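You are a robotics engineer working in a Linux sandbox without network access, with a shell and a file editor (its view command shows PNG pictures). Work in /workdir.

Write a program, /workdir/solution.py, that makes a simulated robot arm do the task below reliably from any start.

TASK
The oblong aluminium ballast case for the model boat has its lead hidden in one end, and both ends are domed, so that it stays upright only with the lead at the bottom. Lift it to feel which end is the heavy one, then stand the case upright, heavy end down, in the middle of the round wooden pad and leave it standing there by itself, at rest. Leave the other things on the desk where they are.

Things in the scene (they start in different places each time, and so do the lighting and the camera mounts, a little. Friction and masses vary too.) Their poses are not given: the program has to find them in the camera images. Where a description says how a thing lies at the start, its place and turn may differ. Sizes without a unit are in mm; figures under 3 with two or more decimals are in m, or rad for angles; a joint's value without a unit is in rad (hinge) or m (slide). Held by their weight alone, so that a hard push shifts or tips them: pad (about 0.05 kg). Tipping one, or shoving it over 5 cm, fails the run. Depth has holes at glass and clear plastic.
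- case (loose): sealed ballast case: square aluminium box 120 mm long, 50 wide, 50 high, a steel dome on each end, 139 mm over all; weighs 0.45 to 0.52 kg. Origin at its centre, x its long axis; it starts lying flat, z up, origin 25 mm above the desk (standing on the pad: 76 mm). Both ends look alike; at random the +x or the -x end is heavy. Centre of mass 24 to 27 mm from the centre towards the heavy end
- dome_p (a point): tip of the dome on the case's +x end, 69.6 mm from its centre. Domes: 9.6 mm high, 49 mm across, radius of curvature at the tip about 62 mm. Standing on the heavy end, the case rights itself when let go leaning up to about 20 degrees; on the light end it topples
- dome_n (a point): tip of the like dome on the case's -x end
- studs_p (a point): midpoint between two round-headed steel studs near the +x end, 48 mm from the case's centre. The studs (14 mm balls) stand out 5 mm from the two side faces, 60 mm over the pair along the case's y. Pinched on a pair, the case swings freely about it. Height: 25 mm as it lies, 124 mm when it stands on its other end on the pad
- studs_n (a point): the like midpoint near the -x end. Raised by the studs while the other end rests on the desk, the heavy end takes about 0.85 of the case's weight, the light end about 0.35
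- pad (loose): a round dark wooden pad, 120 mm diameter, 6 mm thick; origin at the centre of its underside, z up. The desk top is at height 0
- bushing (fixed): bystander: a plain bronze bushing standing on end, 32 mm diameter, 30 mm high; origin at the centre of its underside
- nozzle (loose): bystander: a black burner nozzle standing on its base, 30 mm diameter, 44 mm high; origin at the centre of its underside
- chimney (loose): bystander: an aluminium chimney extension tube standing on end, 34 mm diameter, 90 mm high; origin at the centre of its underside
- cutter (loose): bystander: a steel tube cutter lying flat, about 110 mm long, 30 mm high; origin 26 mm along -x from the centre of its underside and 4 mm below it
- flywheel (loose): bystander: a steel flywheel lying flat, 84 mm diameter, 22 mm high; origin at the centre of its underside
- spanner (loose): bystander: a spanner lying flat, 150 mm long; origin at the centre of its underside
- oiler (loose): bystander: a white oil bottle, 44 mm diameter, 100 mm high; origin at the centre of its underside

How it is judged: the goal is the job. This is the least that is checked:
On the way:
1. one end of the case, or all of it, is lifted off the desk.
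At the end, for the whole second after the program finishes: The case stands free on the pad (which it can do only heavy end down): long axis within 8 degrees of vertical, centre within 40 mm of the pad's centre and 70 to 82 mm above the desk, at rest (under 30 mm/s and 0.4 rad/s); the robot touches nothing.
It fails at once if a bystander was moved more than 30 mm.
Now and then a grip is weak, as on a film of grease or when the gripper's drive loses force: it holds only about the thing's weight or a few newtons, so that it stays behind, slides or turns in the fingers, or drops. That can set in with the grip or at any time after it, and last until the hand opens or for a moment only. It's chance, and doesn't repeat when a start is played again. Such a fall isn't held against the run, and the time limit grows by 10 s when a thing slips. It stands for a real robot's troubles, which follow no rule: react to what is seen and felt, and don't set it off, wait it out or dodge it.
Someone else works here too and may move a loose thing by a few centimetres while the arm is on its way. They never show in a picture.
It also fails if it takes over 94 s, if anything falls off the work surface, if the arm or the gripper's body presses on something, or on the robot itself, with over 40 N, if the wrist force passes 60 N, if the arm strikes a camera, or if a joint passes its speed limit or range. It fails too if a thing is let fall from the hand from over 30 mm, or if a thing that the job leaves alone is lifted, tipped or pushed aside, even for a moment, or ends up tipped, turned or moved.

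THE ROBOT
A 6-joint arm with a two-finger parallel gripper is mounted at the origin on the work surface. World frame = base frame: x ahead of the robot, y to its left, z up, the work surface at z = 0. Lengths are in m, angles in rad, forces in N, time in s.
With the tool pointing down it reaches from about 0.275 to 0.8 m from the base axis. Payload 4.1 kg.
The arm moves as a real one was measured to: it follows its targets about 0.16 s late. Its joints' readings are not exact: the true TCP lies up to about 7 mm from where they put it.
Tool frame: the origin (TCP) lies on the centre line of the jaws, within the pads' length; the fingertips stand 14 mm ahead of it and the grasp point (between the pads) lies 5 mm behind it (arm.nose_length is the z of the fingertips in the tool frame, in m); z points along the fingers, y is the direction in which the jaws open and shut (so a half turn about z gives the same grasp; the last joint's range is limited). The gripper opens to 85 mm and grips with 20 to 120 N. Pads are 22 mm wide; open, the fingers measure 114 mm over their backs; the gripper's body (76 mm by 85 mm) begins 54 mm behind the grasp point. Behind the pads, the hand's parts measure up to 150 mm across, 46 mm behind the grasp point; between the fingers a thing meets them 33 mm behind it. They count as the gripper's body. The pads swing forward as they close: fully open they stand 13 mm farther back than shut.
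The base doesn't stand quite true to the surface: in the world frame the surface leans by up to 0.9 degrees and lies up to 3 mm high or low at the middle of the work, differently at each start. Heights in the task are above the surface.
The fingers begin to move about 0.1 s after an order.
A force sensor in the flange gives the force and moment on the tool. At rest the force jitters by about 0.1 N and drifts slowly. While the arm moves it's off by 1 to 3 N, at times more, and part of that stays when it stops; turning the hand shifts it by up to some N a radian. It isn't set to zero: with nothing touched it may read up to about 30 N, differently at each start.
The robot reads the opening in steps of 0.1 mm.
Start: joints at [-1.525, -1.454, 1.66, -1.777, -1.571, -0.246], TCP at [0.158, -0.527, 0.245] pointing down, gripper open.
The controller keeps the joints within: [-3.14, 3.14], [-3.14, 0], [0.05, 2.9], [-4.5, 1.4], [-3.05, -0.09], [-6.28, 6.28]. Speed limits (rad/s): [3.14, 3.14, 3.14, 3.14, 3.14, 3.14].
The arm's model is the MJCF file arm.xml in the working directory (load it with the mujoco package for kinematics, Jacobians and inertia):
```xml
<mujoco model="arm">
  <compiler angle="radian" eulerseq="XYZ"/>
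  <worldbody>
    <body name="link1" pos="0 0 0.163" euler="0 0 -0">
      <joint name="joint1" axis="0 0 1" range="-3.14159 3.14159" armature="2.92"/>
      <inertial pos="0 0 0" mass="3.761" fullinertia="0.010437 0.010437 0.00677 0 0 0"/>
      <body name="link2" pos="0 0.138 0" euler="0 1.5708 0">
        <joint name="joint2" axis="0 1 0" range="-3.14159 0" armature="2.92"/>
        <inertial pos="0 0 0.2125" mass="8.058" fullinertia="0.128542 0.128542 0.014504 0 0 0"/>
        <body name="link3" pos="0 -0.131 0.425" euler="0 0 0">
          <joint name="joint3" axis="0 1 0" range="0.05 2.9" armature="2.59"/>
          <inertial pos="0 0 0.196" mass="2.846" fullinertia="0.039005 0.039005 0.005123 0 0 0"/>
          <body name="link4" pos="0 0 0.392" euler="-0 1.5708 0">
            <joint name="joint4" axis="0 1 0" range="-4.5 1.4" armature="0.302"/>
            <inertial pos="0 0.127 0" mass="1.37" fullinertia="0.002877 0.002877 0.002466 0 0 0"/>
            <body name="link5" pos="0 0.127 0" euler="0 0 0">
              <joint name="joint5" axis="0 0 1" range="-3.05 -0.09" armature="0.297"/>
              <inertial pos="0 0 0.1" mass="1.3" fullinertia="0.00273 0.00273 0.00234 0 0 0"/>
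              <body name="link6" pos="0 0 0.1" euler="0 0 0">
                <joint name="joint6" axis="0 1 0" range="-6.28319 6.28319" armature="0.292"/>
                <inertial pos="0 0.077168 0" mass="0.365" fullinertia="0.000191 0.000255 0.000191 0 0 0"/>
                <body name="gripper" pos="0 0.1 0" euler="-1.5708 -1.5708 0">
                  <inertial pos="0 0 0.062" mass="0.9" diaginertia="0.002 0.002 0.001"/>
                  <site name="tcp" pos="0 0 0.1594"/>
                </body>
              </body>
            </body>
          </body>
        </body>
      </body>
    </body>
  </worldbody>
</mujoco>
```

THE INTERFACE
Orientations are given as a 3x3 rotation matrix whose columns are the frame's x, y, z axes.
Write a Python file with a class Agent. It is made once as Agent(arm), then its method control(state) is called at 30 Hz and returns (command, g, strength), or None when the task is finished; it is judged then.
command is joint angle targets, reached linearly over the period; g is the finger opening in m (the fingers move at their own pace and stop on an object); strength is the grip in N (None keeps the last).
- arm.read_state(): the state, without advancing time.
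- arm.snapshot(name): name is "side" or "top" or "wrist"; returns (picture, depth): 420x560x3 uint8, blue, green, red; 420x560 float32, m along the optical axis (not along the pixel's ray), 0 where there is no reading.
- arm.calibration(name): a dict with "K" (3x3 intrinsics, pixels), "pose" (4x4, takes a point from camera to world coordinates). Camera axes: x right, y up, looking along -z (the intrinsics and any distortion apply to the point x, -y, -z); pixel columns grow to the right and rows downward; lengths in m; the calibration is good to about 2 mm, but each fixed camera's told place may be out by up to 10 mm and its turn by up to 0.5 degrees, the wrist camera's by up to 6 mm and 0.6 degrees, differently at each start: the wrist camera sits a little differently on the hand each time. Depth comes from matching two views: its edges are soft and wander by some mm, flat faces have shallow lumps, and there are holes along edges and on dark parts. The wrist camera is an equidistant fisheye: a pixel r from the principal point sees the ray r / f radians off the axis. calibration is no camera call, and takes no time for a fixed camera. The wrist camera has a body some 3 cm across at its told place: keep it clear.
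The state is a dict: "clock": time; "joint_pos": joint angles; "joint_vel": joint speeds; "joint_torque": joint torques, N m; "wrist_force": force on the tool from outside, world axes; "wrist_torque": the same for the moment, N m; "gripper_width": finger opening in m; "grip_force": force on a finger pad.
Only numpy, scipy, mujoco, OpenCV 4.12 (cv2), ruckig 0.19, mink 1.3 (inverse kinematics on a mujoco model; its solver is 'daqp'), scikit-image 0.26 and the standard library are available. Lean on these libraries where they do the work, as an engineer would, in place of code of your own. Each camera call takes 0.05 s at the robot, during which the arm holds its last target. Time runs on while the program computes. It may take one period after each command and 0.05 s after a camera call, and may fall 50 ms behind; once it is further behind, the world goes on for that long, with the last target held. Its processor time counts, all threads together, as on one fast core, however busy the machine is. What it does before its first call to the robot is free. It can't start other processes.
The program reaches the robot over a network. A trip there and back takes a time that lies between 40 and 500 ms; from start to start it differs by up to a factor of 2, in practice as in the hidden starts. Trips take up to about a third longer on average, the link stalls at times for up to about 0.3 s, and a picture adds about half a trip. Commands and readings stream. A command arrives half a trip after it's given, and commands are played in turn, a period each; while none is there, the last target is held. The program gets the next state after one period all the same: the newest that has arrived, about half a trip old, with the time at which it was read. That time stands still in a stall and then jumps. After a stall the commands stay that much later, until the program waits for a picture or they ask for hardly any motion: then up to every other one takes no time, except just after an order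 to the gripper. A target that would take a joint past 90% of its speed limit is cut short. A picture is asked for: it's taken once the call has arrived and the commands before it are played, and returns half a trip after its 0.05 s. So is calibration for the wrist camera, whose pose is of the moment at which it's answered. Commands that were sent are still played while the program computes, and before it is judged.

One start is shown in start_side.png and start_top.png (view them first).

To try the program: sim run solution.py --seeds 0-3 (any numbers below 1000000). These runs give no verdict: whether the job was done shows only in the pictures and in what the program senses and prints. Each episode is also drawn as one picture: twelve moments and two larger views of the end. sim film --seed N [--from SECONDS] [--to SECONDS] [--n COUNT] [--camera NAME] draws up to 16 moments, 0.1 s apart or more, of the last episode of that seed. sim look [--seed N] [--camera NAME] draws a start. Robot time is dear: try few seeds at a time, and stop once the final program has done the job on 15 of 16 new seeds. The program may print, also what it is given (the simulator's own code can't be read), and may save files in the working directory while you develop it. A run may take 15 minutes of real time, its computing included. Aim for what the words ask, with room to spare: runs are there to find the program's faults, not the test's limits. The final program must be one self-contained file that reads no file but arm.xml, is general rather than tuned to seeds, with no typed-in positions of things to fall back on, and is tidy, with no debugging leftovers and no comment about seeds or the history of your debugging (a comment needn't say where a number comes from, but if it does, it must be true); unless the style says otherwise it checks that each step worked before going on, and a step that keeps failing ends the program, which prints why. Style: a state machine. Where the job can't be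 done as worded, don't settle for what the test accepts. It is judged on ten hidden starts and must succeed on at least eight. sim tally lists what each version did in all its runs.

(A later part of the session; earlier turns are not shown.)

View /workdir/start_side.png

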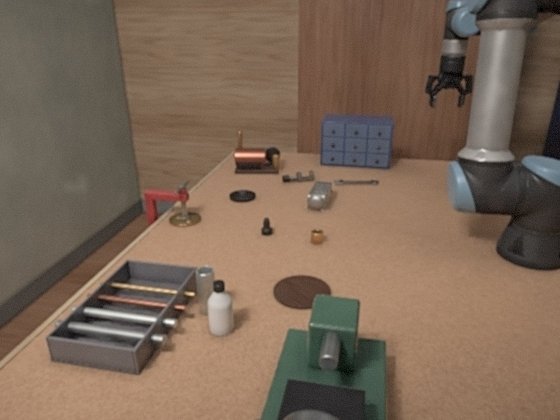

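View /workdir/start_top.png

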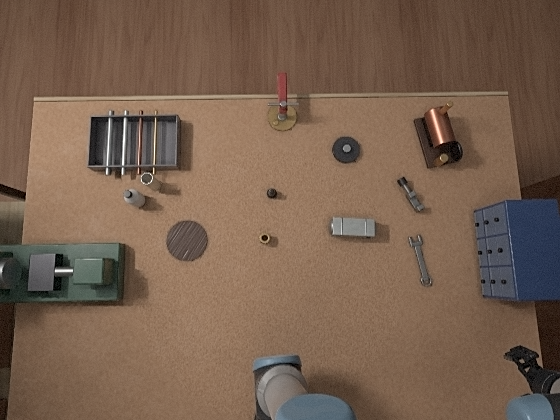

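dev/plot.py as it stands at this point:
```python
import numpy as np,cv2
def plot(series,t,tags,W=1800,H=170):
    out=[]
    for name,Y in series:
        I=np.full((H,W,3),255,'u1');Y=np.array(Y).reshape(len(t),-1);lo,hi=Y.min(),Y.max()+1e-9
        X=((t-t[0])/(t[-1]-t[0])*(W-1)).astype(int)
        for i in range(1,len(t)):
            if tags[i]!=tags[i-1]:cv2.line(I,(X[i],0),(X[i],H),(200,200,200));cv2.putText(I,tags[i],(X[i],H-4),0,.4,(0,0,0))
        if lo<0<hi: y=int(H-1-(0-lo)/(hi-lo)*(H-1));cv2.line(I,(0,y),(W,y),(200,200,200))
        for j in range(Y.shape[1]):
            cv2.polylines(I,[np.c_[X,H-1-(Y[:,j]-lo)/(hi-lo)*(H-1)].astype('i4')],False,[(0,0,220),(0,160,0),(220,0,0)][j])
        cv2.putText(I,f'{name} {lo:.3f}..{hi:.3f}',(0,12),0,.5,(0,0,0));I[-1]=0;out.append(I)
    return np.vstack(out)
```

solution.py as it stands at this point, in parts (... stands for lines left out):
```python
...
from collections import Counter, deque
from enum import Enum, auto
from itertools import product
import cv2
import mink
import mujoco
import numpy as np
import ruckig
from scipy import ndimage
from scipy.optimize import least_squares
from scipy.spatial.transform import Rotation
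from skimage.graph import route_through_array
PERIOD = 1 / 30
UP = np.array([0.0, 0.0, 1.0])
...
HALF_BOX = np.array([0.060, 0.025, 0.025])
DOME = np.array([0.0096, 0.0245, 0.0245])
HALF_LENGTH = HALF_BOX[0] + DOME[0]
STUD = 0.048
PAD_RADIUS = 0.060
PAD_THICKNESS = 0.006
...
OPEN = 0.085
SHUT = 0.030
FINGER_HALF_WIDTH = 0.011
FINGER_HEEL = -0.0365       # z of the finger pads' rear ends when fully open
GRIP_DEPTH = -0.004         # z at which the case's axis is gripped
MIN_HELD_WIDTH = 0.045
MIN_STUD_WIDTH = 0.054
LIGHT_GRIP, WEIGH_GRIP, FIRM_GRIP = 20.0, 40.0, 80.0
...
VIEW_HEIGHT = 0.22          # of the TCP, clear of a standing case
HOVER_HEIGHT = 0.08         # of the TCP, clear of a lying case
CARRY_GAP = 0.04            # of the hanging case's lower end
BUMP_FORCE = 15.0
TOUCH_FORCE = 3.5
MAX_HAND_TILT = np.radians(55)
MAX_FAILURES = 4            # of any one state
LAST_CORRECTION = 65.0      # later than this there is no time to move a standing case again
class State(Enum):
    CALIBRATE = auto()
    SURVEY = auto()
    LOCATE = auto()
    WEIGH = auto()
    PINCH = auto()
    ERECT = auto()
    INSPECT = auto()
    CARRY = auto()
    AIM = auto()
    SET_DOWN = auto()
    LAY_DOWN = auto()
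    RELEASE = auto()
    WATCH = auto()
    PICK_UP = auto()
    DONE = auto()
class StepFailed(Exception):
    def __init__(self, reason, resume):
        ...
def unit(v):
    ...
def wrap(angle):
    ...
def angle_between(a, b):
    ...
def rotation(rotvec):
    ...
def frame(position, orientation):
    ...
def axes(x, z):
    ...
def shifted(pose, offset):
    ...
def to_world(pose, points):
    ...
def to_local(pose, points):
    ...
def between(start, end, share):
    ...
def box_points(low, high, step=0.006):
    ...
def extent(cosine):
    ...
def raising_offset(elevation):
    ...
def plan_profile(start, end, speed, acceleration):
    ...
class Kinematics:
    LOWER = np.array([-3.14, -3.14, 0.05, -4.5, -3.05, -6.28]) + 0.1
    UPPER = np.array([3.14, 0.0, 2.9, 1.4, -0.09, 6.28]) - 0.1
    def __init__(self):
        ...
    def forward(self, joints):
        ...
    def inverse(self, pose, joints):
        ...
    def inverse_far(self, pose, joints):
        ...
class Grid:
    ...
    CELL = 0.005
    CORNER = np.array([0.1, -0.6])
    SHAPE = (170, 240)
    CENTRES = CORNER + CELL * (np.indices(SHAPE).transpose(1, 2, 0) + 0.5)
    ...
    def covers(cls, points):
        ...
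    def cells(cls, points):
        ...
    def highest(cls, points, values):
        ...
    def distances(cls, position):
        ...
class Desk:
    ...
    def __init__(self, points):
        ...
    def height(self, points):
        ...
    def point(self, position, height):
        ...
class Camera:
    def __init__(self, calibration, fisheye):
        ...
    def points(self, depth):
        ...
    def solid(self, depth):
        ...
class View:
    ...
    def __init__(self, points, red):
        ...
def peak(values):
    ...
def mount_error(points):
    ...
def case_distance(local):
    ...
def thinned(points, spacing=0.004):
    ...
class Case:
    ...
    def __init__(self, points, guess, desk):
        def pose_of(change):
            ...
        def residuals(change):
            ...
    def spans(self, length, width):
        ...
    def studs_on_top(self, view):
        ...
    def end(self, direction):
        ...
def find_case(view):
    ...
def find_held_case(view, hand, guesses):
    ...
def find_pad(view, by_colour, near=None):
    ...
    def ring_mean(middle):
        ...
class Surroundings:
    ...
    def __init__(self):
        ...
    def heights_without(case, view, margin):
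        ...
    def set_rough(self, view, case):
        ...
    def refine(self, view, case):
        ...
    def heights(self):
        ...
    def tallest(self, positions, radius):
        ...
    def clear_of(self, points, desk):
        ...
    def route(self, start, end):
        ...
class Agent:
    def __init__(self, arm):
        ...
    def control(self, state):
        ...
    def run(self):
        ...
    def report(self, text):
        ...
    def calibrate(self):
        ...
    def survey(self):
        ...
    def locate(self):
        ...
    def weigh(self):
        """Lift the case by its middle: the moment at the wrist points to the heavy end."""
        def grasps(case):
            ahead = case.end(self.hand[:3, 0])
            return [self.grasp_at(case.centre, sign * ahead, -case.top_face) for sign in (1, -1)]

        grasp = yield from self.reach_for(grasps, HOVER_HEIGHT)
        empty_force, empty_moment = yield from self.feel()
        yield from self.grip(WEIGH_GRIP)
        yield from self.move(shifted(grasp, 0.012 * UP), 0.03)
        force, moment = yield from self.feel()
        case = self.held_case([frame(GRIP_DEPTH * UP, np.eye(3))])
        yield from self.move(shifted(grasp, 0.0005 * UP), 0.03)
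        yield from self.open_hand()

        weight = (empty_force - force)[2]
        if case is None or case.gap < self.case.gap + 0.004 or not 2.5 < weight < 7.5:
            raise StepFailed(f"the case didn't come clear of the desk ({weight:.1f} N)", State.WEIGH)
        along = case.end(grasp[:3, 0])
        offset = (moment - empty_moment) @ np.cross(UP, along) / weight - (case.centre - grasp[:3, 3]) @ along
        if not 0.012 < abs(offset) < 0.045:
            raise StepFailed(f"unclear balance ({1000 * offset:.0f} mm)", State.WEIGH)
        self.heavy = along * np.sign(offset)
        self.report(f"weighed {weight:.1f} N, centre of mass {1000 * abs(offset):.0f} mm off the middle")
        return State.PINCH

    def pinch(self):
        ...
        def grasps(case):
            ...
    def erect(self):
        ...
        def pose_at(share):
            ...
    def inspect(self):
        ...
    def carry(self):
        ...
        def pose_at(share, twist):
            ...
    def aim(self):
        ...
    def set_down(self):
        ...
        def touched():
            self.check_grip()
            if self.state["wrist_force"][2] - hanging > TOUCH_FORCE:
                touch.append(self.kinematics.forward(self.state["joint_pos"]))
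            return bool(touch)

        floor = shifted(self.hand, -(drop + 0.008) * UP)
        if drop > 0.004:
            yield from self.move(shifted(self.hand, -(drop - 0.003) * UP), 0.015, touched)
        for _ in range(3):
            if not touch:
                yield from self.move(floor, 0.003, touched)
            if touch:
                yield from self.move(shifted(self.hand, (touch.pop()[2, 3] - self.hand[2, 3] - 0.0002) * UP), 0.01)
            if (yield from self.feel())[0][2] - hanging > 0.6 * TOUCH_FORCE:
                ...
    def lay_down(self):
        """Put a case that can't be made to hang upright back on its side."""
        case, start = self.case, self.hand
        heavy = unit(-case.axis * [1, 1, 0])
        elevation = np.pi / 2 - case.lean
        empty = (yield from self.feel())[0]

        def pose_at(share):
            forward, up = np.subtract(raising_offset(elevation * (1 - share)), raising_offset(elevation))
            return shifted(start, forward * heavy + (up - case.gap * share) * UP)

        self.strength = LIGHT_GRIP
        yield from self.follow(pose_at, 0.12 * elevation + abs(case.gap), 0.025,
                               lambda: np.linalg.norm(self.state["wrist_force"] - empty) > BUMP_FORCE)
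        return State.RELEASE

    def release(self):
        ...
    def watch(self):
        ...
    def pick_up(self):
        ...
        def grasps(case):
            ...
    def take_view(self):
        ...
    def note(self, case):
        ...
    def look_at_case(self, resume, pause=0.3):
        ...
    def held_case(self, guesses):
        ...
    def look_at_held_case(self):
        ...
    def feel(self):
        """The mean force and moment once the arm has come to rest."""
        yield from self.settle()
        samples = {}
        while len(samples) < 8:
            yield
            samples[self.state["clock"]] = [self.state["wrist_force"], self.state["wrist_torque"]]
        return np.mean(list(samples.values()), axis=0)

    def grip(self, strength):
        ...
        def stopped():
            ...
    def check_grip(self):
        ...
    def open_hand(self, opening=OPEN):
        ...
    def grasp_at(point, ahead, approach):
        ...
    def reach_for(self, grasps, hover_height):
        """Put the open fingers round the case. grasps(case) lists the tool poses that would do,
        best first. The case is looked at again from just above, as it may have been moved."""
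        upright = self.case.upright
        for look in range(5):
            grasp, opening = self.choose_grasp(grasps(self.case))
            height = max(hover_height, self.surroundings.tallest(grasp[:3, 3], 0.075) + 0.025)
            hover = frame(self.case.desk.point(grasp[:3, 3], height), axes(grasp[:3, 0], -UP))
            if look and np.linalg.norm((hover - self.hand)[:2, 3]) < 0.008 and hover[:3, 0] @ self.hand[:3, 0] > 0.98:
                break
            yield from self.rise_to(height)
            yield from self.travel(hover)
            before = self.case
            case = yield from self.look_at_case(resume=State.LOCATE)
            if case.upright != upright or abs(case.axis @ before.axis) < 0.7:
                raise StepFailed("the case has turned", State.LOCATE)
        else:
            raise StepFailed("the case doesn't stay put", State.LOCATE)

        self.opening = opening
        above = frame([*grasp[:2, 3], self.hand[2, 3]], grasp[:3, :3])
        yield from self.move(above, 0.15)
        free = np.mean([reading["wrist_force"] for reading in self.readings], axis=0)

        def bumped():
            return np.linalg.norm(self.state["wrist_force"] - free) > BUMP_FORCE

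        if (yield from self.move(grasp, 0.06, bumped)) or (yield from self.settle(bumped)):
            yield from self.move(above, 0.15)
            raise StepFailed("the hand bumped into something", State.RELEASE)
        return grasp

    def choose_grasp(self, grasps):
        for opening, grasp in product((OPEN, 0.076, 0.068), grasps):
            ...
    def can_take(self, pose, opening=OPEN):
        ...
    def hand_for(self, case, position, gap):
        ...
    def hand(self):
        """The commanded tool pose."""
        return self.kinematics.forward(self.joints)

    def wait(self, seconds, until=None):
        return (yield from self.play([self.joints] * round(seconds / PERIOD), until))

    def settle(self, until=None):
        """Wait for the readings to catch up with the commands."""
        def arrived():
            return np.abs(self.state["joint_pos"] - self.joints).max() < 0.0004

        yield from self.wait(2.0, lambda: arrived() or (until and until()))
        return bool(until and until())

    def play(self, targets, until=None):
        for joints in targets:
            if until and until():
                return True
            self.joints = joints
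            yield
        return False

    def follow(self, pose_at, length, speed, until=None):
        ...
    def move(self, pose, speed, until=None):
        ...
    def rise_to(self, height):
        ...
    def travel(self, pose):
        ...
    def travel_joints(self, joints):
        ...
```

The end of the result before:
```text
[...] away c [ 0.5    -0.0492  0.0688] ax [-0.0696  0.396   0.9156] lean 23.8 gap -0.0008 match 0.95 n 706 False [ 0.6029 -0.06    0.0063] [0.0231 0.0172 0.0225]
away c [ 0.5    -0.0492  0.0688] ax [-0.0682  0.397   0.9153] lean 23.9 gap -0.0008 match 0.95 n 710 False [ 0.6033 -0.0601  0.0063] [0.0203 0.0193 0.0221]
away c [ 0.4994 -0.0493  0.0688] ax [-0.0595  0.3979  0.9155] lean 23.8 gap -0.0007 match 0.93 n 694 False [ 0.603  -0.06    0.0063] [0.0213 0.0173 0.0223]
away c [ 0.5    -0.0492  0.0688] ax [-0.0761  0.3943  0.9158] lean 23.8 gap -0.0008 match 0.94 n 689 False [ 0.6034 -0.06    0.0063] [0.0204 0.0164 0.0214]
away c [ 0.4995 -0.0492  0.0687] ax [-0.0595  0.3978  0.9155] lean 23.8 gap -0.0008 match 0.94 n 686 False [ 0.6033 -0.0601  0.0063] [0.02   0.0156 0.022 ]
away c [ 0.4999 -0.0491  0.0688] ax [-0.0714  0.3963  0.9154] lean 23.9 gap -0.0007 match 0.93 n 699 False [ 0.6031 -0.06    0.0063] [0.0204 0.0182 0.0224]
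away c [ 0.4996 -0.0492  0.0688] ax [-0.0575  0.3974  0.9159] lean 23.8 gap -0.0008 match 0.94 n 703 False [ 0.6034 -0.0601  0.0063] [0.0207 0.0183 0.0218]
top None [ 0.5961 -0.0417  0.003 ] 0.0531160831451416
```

```bash
cd /workdir; python - <<'E'
s=open('solution.py').read()
a=s.index("    def settle(self");b=s.index("    def play(self")
s=s[:a]+'''    def settle(self):
        """Let the arm finish moving and the readings catch up with it."""
        yield from self.wait(0.25)
        self.arm.calibration("wrist")  # answered only once the commands before it are played
        self.state = self.arm.read_state()

'''+s[b:]
s=s.replace("""        if (yield from self.move(grasp, 0.06, bumped)) or (yield from self.settle(bumped)):
""","""        blocked = yield from self.move(grasp, 0.06, bumped)
        if not blocked:
            yield from self.settle()
        if blocked or bumped():
""")
s=s.replace('''        """The mean force and moment once the arm has come to rest."""
        yield from self.settle()
''','''        """The mean force and moment over a short while; the arm must be at rest."""
''')
s=s.replace("""0.012 * UP), 0.03)
""","""0.012 * UP), 0.03)
        yield from self.settle()
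""")
s=s.replace("""            if (yield from self.feel())[0][2] - hanging""","""            yield from self.settle()
            if (yield from self.feel())[0][2] - hanging""")
s=s.replace("""        empty = (yield from self.feel())[0]
""","""        yield from self.settle()
        empty = (yield from self.feel())[0]
""")
open('solution.py','w').write(s)
E
cat > dev/hooks.py <<'E'

import pickle, time, os
np.set_printoptions(precision=4,suppress=True)
Base=Agent
class Agent(Base):
    def __init__(s,arm):
        s.log=[];s.pics=[];s.tag='';s.line=[]
        class A:
            def __getattr__(_,n):return getattr(arm,n)
            def snapshot(_,n):
                r=arm.snapshot(n);s.pics.append((s.tag,n,r[0],r[1],arm.read_state(),(s.wrist_camera if n=='wrist' else s.top_camera).pose.copy()));return r
        Base.__init__(s,A());s.m0=s.wrist_camera.pose[:3,3].copy()
        for st in State:
            n=st.name.lower()
            if hasattr(s,n): setattr(s,n,s.wrapf(n,getattr(s,n)))
    def wrapf(s,n,f):
        def g():
            s.tag=n;s.line.append(f"{n}@{s.state['clock']:.1f}")
            return (yield from f())
        return g
    def note(s,c):
        Base.note(s,c)
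        if VERBOSE: print(f"   {s.state['clock']:.1f} {s.tag} c {c.centre} lean {np.degrees(c.lean):.1f} gap {c.gap:.4f} m {c.match:.2f} pad {s.pad} stud {to_local(s.hand,c.centre+STUD*c.axis) if s.opening==SHUT else ''} w {s.state['gripper_width']:.4f}")
    def choose_grasp(s,g):
        r=Base.choose_grasp(s,g)
        if r[1]!=OPEN or r[0] is not g[0]: print('   narrow/alt grasp',r[1])
        return r
    def control(s,st):
        r=Base.control(s,st);s.log.append((s.tag,st,s.joints))
        if r is None:
            print(' '.join(s.line));print('mount',s.m0-s.wrist_camera.pose[:3,3])
            pickle.dump((s.log,s.pics,s.surroundings.heights,s.top_camera.focal),open(f"data/r_{st['clock']:.2f}.pkl",'wb'))
        return r
VERBOSE=True
E
cat solution.py dev/hooks.py > dev/t.py; sim run dev/t.py --seeds 0-3
```

```text
seed 0: ran (40.74 s, 1.33 s of it while the program computed)
  peaks (forces smoothed over 0.04 s; joint_speed as a share of its limit): {'wrist_N': 8.99, 'joint_speed': 0.69}
  printed:
       2.6 locate c [ 0.4802 -0.2278  0.0273] lean 89.9 gap -0.0010 m 1.00 pad [0.5211 0.1159 0.0095] stud  w 0.0850
       4.2 weigh c [ 0.4788 -0.2267  0.0267] lean 89.8 gap -0.0004 m 1.00 pad [0.5197 0.1149 0.0082] stud  w 0.0850
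     10.3 s  weighed 4.7 N, centre of mass 31 mm off the middle
       13.8 pinch c [ 0.4755 -0.2275  0.0265] lean 89.9 gap -0.0003 m 1.00 pad [0.5197 0.1149 0.0082] stud  w 0.0850
       20.0 inspect c [ 0.4884 -0.2175  0.1081] lean 7.2 gap 0.0359 m 1.00 pad [0.5197 0.1149 0.0082] stud [ 0.0011 -0.0006 -0.0005] w 0.0577
       21.4 carry c [ 0.4876 -0.2181  0.1084] lean 5.8 gap 0.0362 m 1.00 pad [0.5197 0.1149 0.0082] stud [ 0.0013 -0.0006 -0.0006] w 0.0577
       28.4 aim c [0.5213 0.1161 0.1154] lean 2.4 gap 0.0403 m 1.00 pad [0.5152 0.1179 0.0116] stud [ 0.0012 -0.0006 -0.0005] w 0.0577
       30.0 aim c [0.5161 0.1183 0.0932] lean 1.0 gap 0.0182 m 1.00 pad [0.515  0.1181 0.0114] stud [ 0.0014 -0.0004 -0.0005] w 0.0577
       30.6 set_down c [0.5159 0.1186 0.0933] lean 1.0 gap 0.0182 m 0.99 pad [0.515  0.1182 0.0114] stud [ 0.0013 -0.0007 -0.0006] w 0.0577
       37.7 locate c [0.512  0.118  0.0795] lean 4.0 gap 0.0042 m 1.00 pad [0.5141 0.1189 0.0117] stud  w 0.0850
       38.0 watch c [0.5125 0.1191 0.0795] lean 4.4 gap 0.0042 m 1.00 pad [0.5139 0.1187 0.0116] stud  w 0.0850
       38.3 watch c [0.5119 0.1177 0.0794] lean 3.2 gap 0.0041 m 1.00 pad [0.5141 0.1191 0.0116] stud  w 0.0850
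       38.6 watch c [0.512  0.1174 0.0795] lean 3.6 gap 0.0042 m 1.00 pad [0.514  0.1189 0.0116] stud  w 0.0850
       39.0 watch c [0.5119 0.1189 0.0794] lean 3.7 gap 0.0042 m 1.00 pad [0.5138 0.1189 0.0116] stud  w 0.0850
       39.3 watch c [0.5119 0.1185 0.0794] lean 4.1 gap 0.0042 m 1.00 pad [0.5142 0.1192 0.0116] stud  w 0.0850
     39.3 s  done: the case stands at rest 2 mm from the pad's centre, leaning 4.1 degrees
    calibrate@0.0 survey@0.1 locate@0.2 weigh@2.6 pinch@10.3 erect@16.6 inspect@19.6 carry@20.9 aim@27.9 set_down@30.0 release@34.9 locate@36.2 watch@37.7
    mount [-0.0035  0.0011 -0.0042]
seed 1: ran (39.03 s, 1.97 s of it while the program computed)
  peaks (forces smoothed over 0.04 s; joint_speed as a share of its limit): {'wrist_N': 9.79, 'joint_speed': 0.36}
  printed:
       3.1 locate c [0.4782 0.0545 0.0267] lean 90.0 gap 0.0001 m 1.00 pad [ 0.6034 -0.0609  0.0063] stud  w 0.0850
       4.7 weigh c [0.4779 0.0547 0.0268] lean 89.9 gap 0.0001 m 1.00 pad [ 0.6044 -0.0607  0.0062] stud  w 0.0850
     10.7 s  weighed 5.3 N, centre of mass 25 mm off the middle
       12.8 pinch c [0.4783 0.0559 0.0268] lean 89.9 gap 0.0001 m 1.00 pad [ 0.6034 -0.0575  0.0062] stud  w 0.0850
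       19.0 inspect c [0.4802 0.0397 0.1091] lean 8.3 gap 0.0379 m 1.00 pad [ 0.6043 -0.0605  0.0064] stud [ 0.0003  0.0002 -0.0013] w 0.0577
       20.4 carry c [0.4806 0.0414 0.1095] lean 6.0 gap 0.0383 m 1.00 pad [ 0.6038 -0.0592  0.0062] stud [ 0.0005  0.0001 -0.0013] w 0.0577
       24.0 aim c [ 0.6041 -0.0608  0.1096] lean 1.8 gap 0.0394 m 1.00 pad [ 0.6042 -0.0586  0.0066] stud [ 0.0006  0.0001 -0.0012] w 0.0577
       25.5 aim c [ 0.6041 -0.0593  0.0882] lean 0.8 gap 0.0180 m 0.99 pad [ 0.604  -0.0584  0.0066] stud [ 0.0007  0.     -0.0012] w 0.0577
       26.0 set_down c [ 0.6048 -0.0592  0.0881] lean 0.9 gap 0.0179 m 0.99 pad [ 0.6039 -0.0583  0.0066] stud [ 0.0007 -0.0001 -0.0011] w 0.0577
       32.5 locate c [ 0.6037 -0.057   0.0756] lean 3.9 gap 0.0054 m 1.00 pad [ 0.6044 -0.0587  0.0066] stud  w 0.0850
       32.8 watch c [ 0.6049 -0.0563  0.0755] lean 3.7 gap 0.0054 m 1.00 pad [ 0.6041 -0.0586  0.0066] stud  w 0.0850
       33.1 watch c [ 0.6042 -0.0565  0.0756] lean 4.3 gap 0.0054 m 1.00 pad [ 0.6044 -0.0588  0.0066] stud  w 0.0850
       33.4 watch c [ 0.6033 -0.0573  0.0756] lean 4.4 gap 0.0055 m 0.99 pad [ 0.6044 -0.0585  0.0066] stud  w 0.0850
       33.7 watch c [ 0.6036 -0.0567  0.0756] lean 4.1 gap 0.0054 m 0.99 pad [ 0.6042 -0.0587  0.0066] stud  w 0.0850
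       34.0 watch c [ 0.6046 -0.0562  0.0755] lean 3.9 gap 0.0054 m 1.00 pad [ 0.6043 -0.0588  0.0066] stud  w 0.0850
       34.3 watch c [ 0.6037 -0.0569  0.0756] lean 4.1 gap 0.0054 m 1.00 pad [ 0.6043 -0.0587  0.0066] stud  w 0.0850
       34.6 watch c [ 0.6037 -0.057   0.0756] lean 4.1 gap 0.0055 m 1.00 pad [ 0.6045 -0.0589  0.0066] stud  w 0.0850
       34.9 watch c [ 0.6036 -0.0567  0.0756] lean 3.7 gap 0.0054 m 0.99 pad [ 0.6044 -0.0586  0.0066] stud  w 0.0850
       35.2 watch c [ 0.6037 -0.0563  0.0755] lean 3.6 gap 0.0054 m 0.99 pad [ 0.6044 -0.0586  0.0066] stud  w 0.0850
       35.5 watch c [ 0.6036 -0.0569  0.0756] lean 4.2 gap 0.0055 m 1.00 pad [ 0.6046 -0.0585  0.0065] stud  w 0.0850
       35.8 watch c [ 0.6036 -0.057   0.0756] lean 4.2 gap 0.0055 m 1.00 pad [ 0.6044 -0.0586  0.0066] stud  w 0.0850
       36.1 watch c [ 0.6035 -0.0564  0.0755] lean 3.8 gap 0.0053 m 1.00 pad [ 0.6042 -0.0587  0.0066] stud  w 0.0850
       36.4 watch c [ 0.6036 -0.0564  0.0756] lean 3.5 gap 0.0054 m 0.99 pad [ 0.6046 -0.0586  0.0066] stud  w 0.0850
       36.7 watch c [ 0.6037 -0.057   0.0756] lean 4.2 gap 0.0055 m 1.00 pad [ 0.6042 -0.0588  0.0066] stud  w 0.0850
       37.0 watch c [ 0.6036 -0.057   0.0755] lean 3.7 gap 0.0054 m 1.00 pad [ 0.6042 -0.0588  0.0066] stud  w 0.0850
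       37.3 watch c [ 0.6039 -0.0566  0.0756] lean 4.1 gap 0.0054 m 1.00 pad [ 0.6043 -0.0585  0.0066] stud  w 0.0850
       37.6 watch c [ 0.6038 -0.0563  0.0756] lean 3.7 gap 0.0054 m 1.00 pad [ 0.6044 -0.0586  0.0066] stud  w 0.0850
     37.6 s  done: the case stands at rest 2 mm from the pad's centre, leaning 3.7 degrees
    calibrate@0.0 survey@0.1 locate@0.2 weigh@3.1 pinch@10.7 erect@15.6 inspect@18.5 carry@19.9 aim@23.5 set_down@25.5 release@29.8 locate@31.1 watch@32.5
    mount [-0.0031 -0.005  -0.002 ]
seed 2: ran (38.2 s, 1.23 s of it while the program computed)
  peaks (forces smoothed over 0.04 s; joint_speed as a share of its limit): {'wrist_N': 8.97, 'joint_speed': 0.34}; upsets: ['pad was moved 19 mm at 24.7 s']
  printed:
       2.6 locate c [ 0.5876 -0.2357  0.022 ] lean 89.6 gap -0.0003 m 1.00 pad [0.4853 0.1317 0.0036] stud  w 0.0850
       4.2 weigh c [ 0.5877 -0.2347  0.0227] lean 90.0 gap 0.0003 m 1.00 pad [0.4853 0.1317 0.0036] stud  w 0.0850
     10.2 s  weighed 4.9 N, centre of mass 21 mm off the middle
       12.3 pinch c [ 0.5869 -0.2346  0.0226] lean 89.9 gap 0.0003 m 1.00 pad [0.4853 0.1317 0.0036] stud  w 0.0850
       18.5 inspect c [ 0.6033 -0.2301  0.1046] lean 9.5 gap 0.0377 m 1.00 pad [0.4853 0.1317 0.0036] stud [-0.0003 -0.0005 -0.0014] w 0.0577
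       19.9 carry c [ 0.6019 -0.2308  0.1052] lean 7.5 gap 0.0382 m 1.00 pad [0.4853 0.1317 0.0036] stud [ 0.     -0.0002 -0.0015] w 0.0577
       26.7 aim c [0.4867 0.1322 0.1072] lean 1.6 gap 0.0371 m 1.00 pad [0.4978 0.119  0.0065] stud [-0.0001 -0.0001 -0.0017] w 0.0577
       28.3 aim c [0.4988 0.1188 0.088 ] lean 1.1 gap 0.0180 m 1.00 pad [0.4981 0.1192 0.0064] stud [ 0.     -0.0001 -0.0016] w 0.0577
       28.9 set_down c [0.4988 0.1191 0.088 ] lean 1.1 gap 0.0179 m 0.98 pad [0.4981 0.1193 0.0065] stud [ 0.      0.     -0.0016] w 0.0577
       35.5 locate c [0.496  0.1182 0.0752] lean 3.4 gap 0.0057 m 1.00 pad [0.4986 0.1191 0.0059] stud  w 0.0850
       35.8 watch c [0.4955 0.1176 0.0752] lean 3.5 gap 0.0057 m 1.00 pad [0.4984 0.1183 0.0059] stud  w 0.0850
       36.1 watch c [0.4958 0.1171 0.0752] lean 3.8 gap 0.0058 m 1.00 pad [0.4984 0.1186 0.0059] stud  w 0.0850
       36.4 watch c [0.4956 0.1174 0.0752] lean 3.3 gap 0.0057 m 1.00 pad [0.4983 0.1183 0.0059] stud  w 0.0850
       36.7 watch c [0.4957 0.1182 0.0752] lean 3.1 gap 0.0057 m 1.00 pad [0.4985 0.1186 0.0059] stud  w 0.0850
     36.7 s  done: the case stands at rest 3 mm from the pad's centre, leaning 3.1 degrees
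    calibrate@0.0 survey@0.0 locate@0.4 weigh@2.6 pinch@10.2 erect@15.1 inspect@18.0 carry@19.4 aim@26.2 set_down@28.3 release@32.8 locate@34.1 watch@35.5
    mount [-0.0057 -0.0004 -0.0002]
seed 3: ran (40.43 s, 1.12 s of it while the program computed)
  peaks (forces smoothed over 0.04 s; joint_speed as a share of its limit): {'wrist_N': 10.42, 'joint_speed': 0.69}; upsets: ['pad was moved 25 mm at 1.7 s']
  printed:
       3.2 locate c [0.437  0.0975 0.021 ] lean 89.9 gap -0.0003 m 1.00 pad [ 0.5685 -0.204   0.0072] stud  w 0.0850
       4.9 weigh c [0.4371 0.0973 0.0209] lean 90.0 gap -0.0002 m 1.00 pad [ 0.5685 -0.204   0.0072] stud  w 0.0850
     11.1 s  weighed 5.1 N, centre of mass 22 mm off the middle
       narrow/alt grasp 0.076
       14.6 pinch c [0.4363 0.0965 0.0205] lean 89.9 gap -0.0003 m 1.00 pad [ 0.5685 -0.204   0.0072] stud  w 0.0850
       20.9 inspect c [0.4361 0.1139 0.1038] lean 10.1 gap 0.0382 m 1.00 pad [ 0.5685 -0.204   0.0072] stud [-0.0001 -0.0004 -0.0016] w 0.0577
       22.3 carry c [0.4345 0.1087 0.104 ] lean 3.9 gap 0.0382 m 1.00 pad [ 0.5685 -0.204   0.0072] stud [ 0.     -0.0003 -0.0016] w 0.0577
       28.8 aim c [ 0.5686 -0.202   0.108 ] lean 2.2 gap 0.0409 m 1.00 pad [ 0.5548 -0.1826  0.0033] stud [ 0.0002 -0.0006 -0.0014] w 0.0577
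       30.6 aim c [ 0.5549 -0.1819  0.085 ] lean 0.8 gap 0.0181 m 0.99 pad [ 0.5543 -0.1827  0.0033] stud [ 0.0003 -0.0006 -0.0015] w 0.0577
       31.1 set_down c [ 0.5559 -0.1817  0.085 ] lean 1.6 gap 0.0181 m 0.99 pad [ 0.5545 -0.1827  0.0033] stud [ 0.0003 -0.0004 -0.0015] w 0.0577
       37.8 locate c [ 0.5544 -0.1845  0.0722] lean 4.4 gap 0.0054 m 1.00 pad [ 0.5529 -0.1829  0.0031] stud  w 0.0850
       38.0 watch c [ 0.5538 -0.1847  0.0721] lean 3.9 gap 0.0054 m 1.00 pad [ 0.5531 -0.1825  0.0031] stud  w 0.0850
       38.4 watch c [ 0.5538 -0.1843  0.0721] lean 4.6 gap 0.0054 m 1.00 pad [ 0.5535 -0.1823  0.0031] stud  w 0.0850
       38.7 watch c [ 0.5536 -0.1849  0.0721] lean 4.1 gap 0.0054 m 1.00 pad [ 0.5532 -0.1826  0.0031] stud  w 0.0850
       39.0 watch c [ 0.5539 -0.1853  0.0721] lean 3.8 gap 0.0054 m 0.99 pad [ 0.5528 -0.183   0.0031] stud  w 0.0850
     39.0 s  done: the case stands at rest 3 mm from the pad's centre, leaning 3.8 degrees
    calibrate@0.0 survey@0.1 locate@0.3 weigh@3.2 pinch@11.1 erect@17.5 inspect@20.4 carry@21.9 aim@28.4 set_down@30.6 release@34.9 locate@36.3 watch@37.8
    mount [-0.0005 -0.0009 -0.0038]
seed 0 drawn, picture: /workdir/pics/film_11_0.png
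seed 1 drawn, picture: /workdir/pics/film_11_1.png
seed 2 drawn, picture: /workdir/pics/film_11_2.png
seed 3 drawn, picture: /workdir/pics/film_11_3.png
4 run
```

View /workdir/pics/film_11_3.png

```bash
cd /workdir; cat > dev/p3.py <<'E'
import sys;sys.path.insert(0,'dev');sys.path.insert(0,'.')
from plot import *;from solution import *
import pickle,glob
k=Kinematics();out=[]
for f in sys.argv[1:]:
    log,pics,H,_=pickle.load(open(f,'rb'))
    t=np.array([l[1]['clock'] for l in log]);tags=[l[0] for l in log]
    F=np.array([l[1]['wrist_force'] for l in log]);T=np.array([k.forward(l[1]['joint_pos']) for l in log])
    out.append(plot([('F',F-F[100]),('w,grip/1000',[[l[1]['gripper_width'],l[1]['grip_force']/1000] for l in log]),('z,tilt',np.c_[T[:,2,3],np.arccos(-T[:,2,2].clip(-1,1))])],t,tags,H=140))
cv2.imwrite('m.png',np.vstack(out))
E
python dev/p3.py $(ls data/r_* | head -3)
```

View /workdir/m.png

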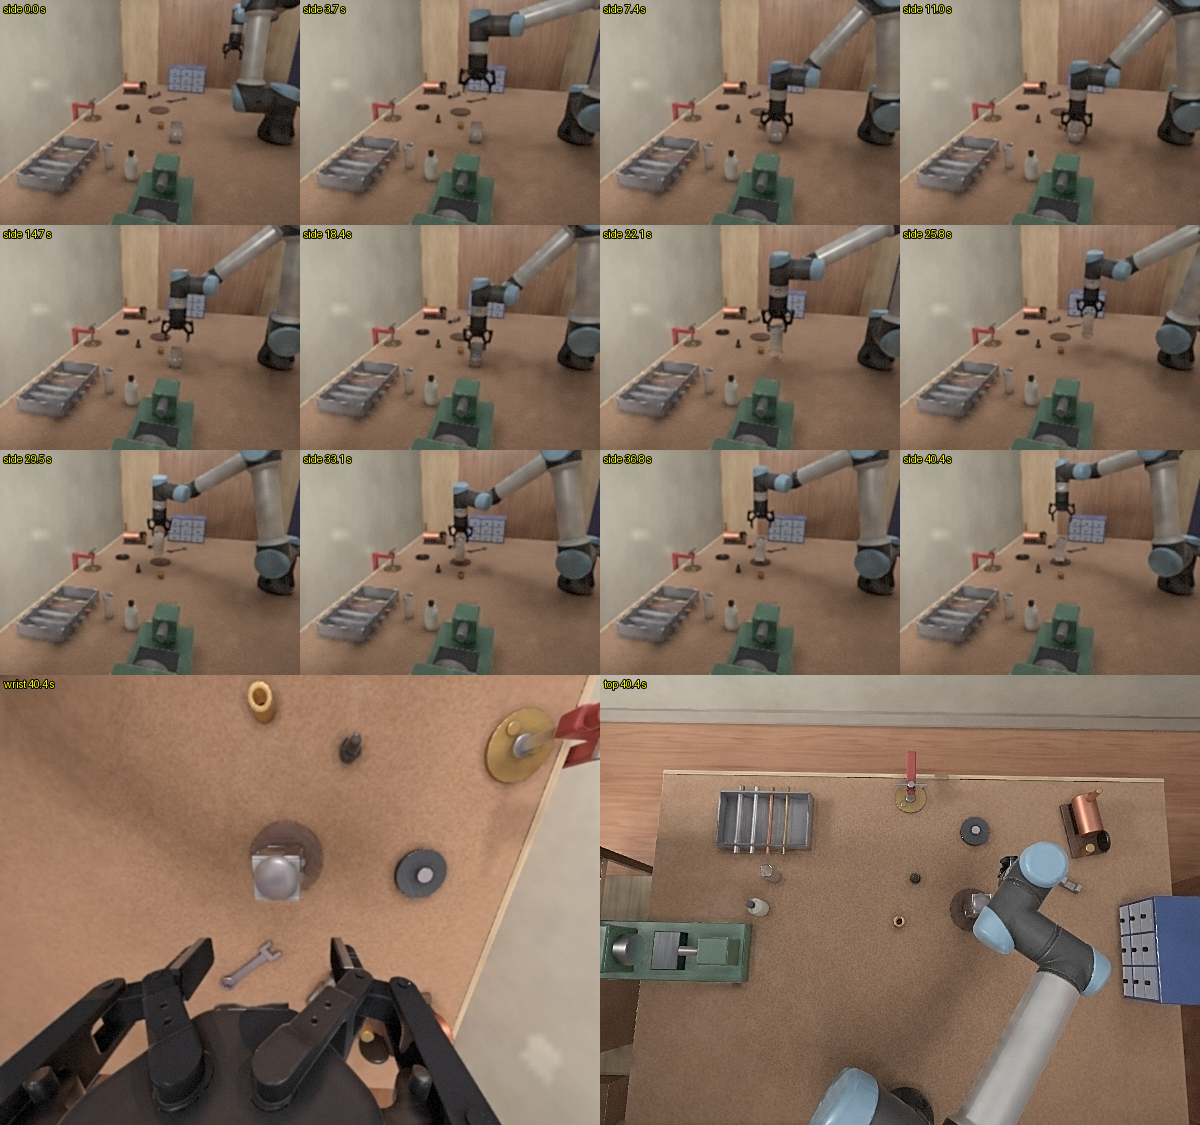

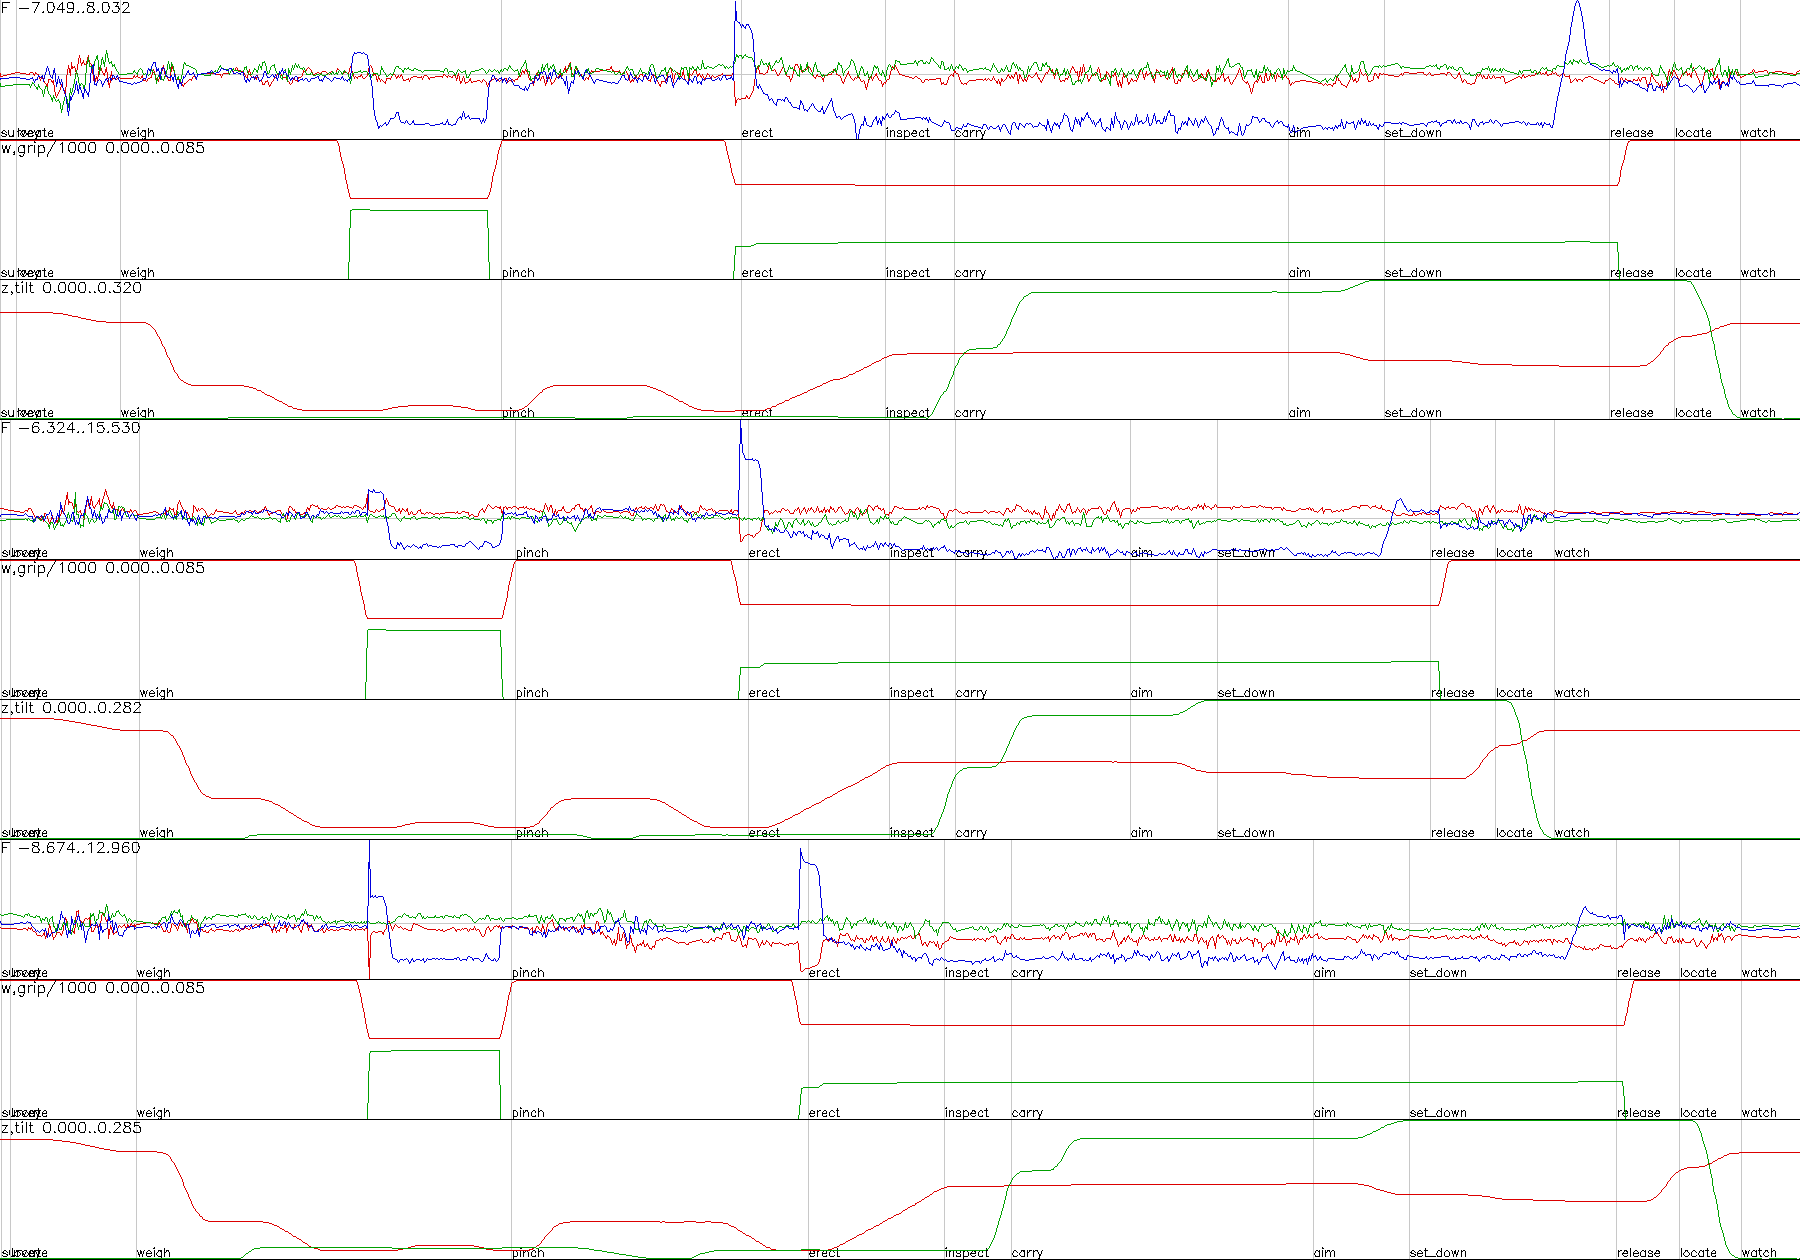

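```bash
cd /workdir; cat > dev/p4.py <<'E'
import sys;sys.path.insert(0,'dev');sys.path.insert(0,'.')
from plot import *;from solution import *
import pickle,glob
k=Kinematics();out=[]
for f in sys.argv[1:]:
    log,pics,H,_=pickle.load(open(f,'rb'))
    M0=np.mean([l[1]['wrist_torque'] for l in log if l[0]=='pinch'][-40:-30],0)
    log=[l for l in log if l[0] in('erect','inspect','carry','aim')]
    t=np.array([l[1]['clock'] for l in log]);tags=[l[0] for l in log]
    M=np.array([l[1]['wrist_torque'] for l in log])-M0;T=np.array([k.forward(l[1]['joint_pos']) for l in log])
    out.append(plot([('M',(M@T[0,:3,:3]).clip(-.4,.4)),('z,tilt',np.c_[T[:,2,3],(T[:,:3,2]@T[0,:3,:2])])],t,tags,H=220))
cv2.imwrite('m.png',np.vstack(out))
E
python dev/p4.py $(ls data/r_* | head -3)
```

View /workdir/m.png

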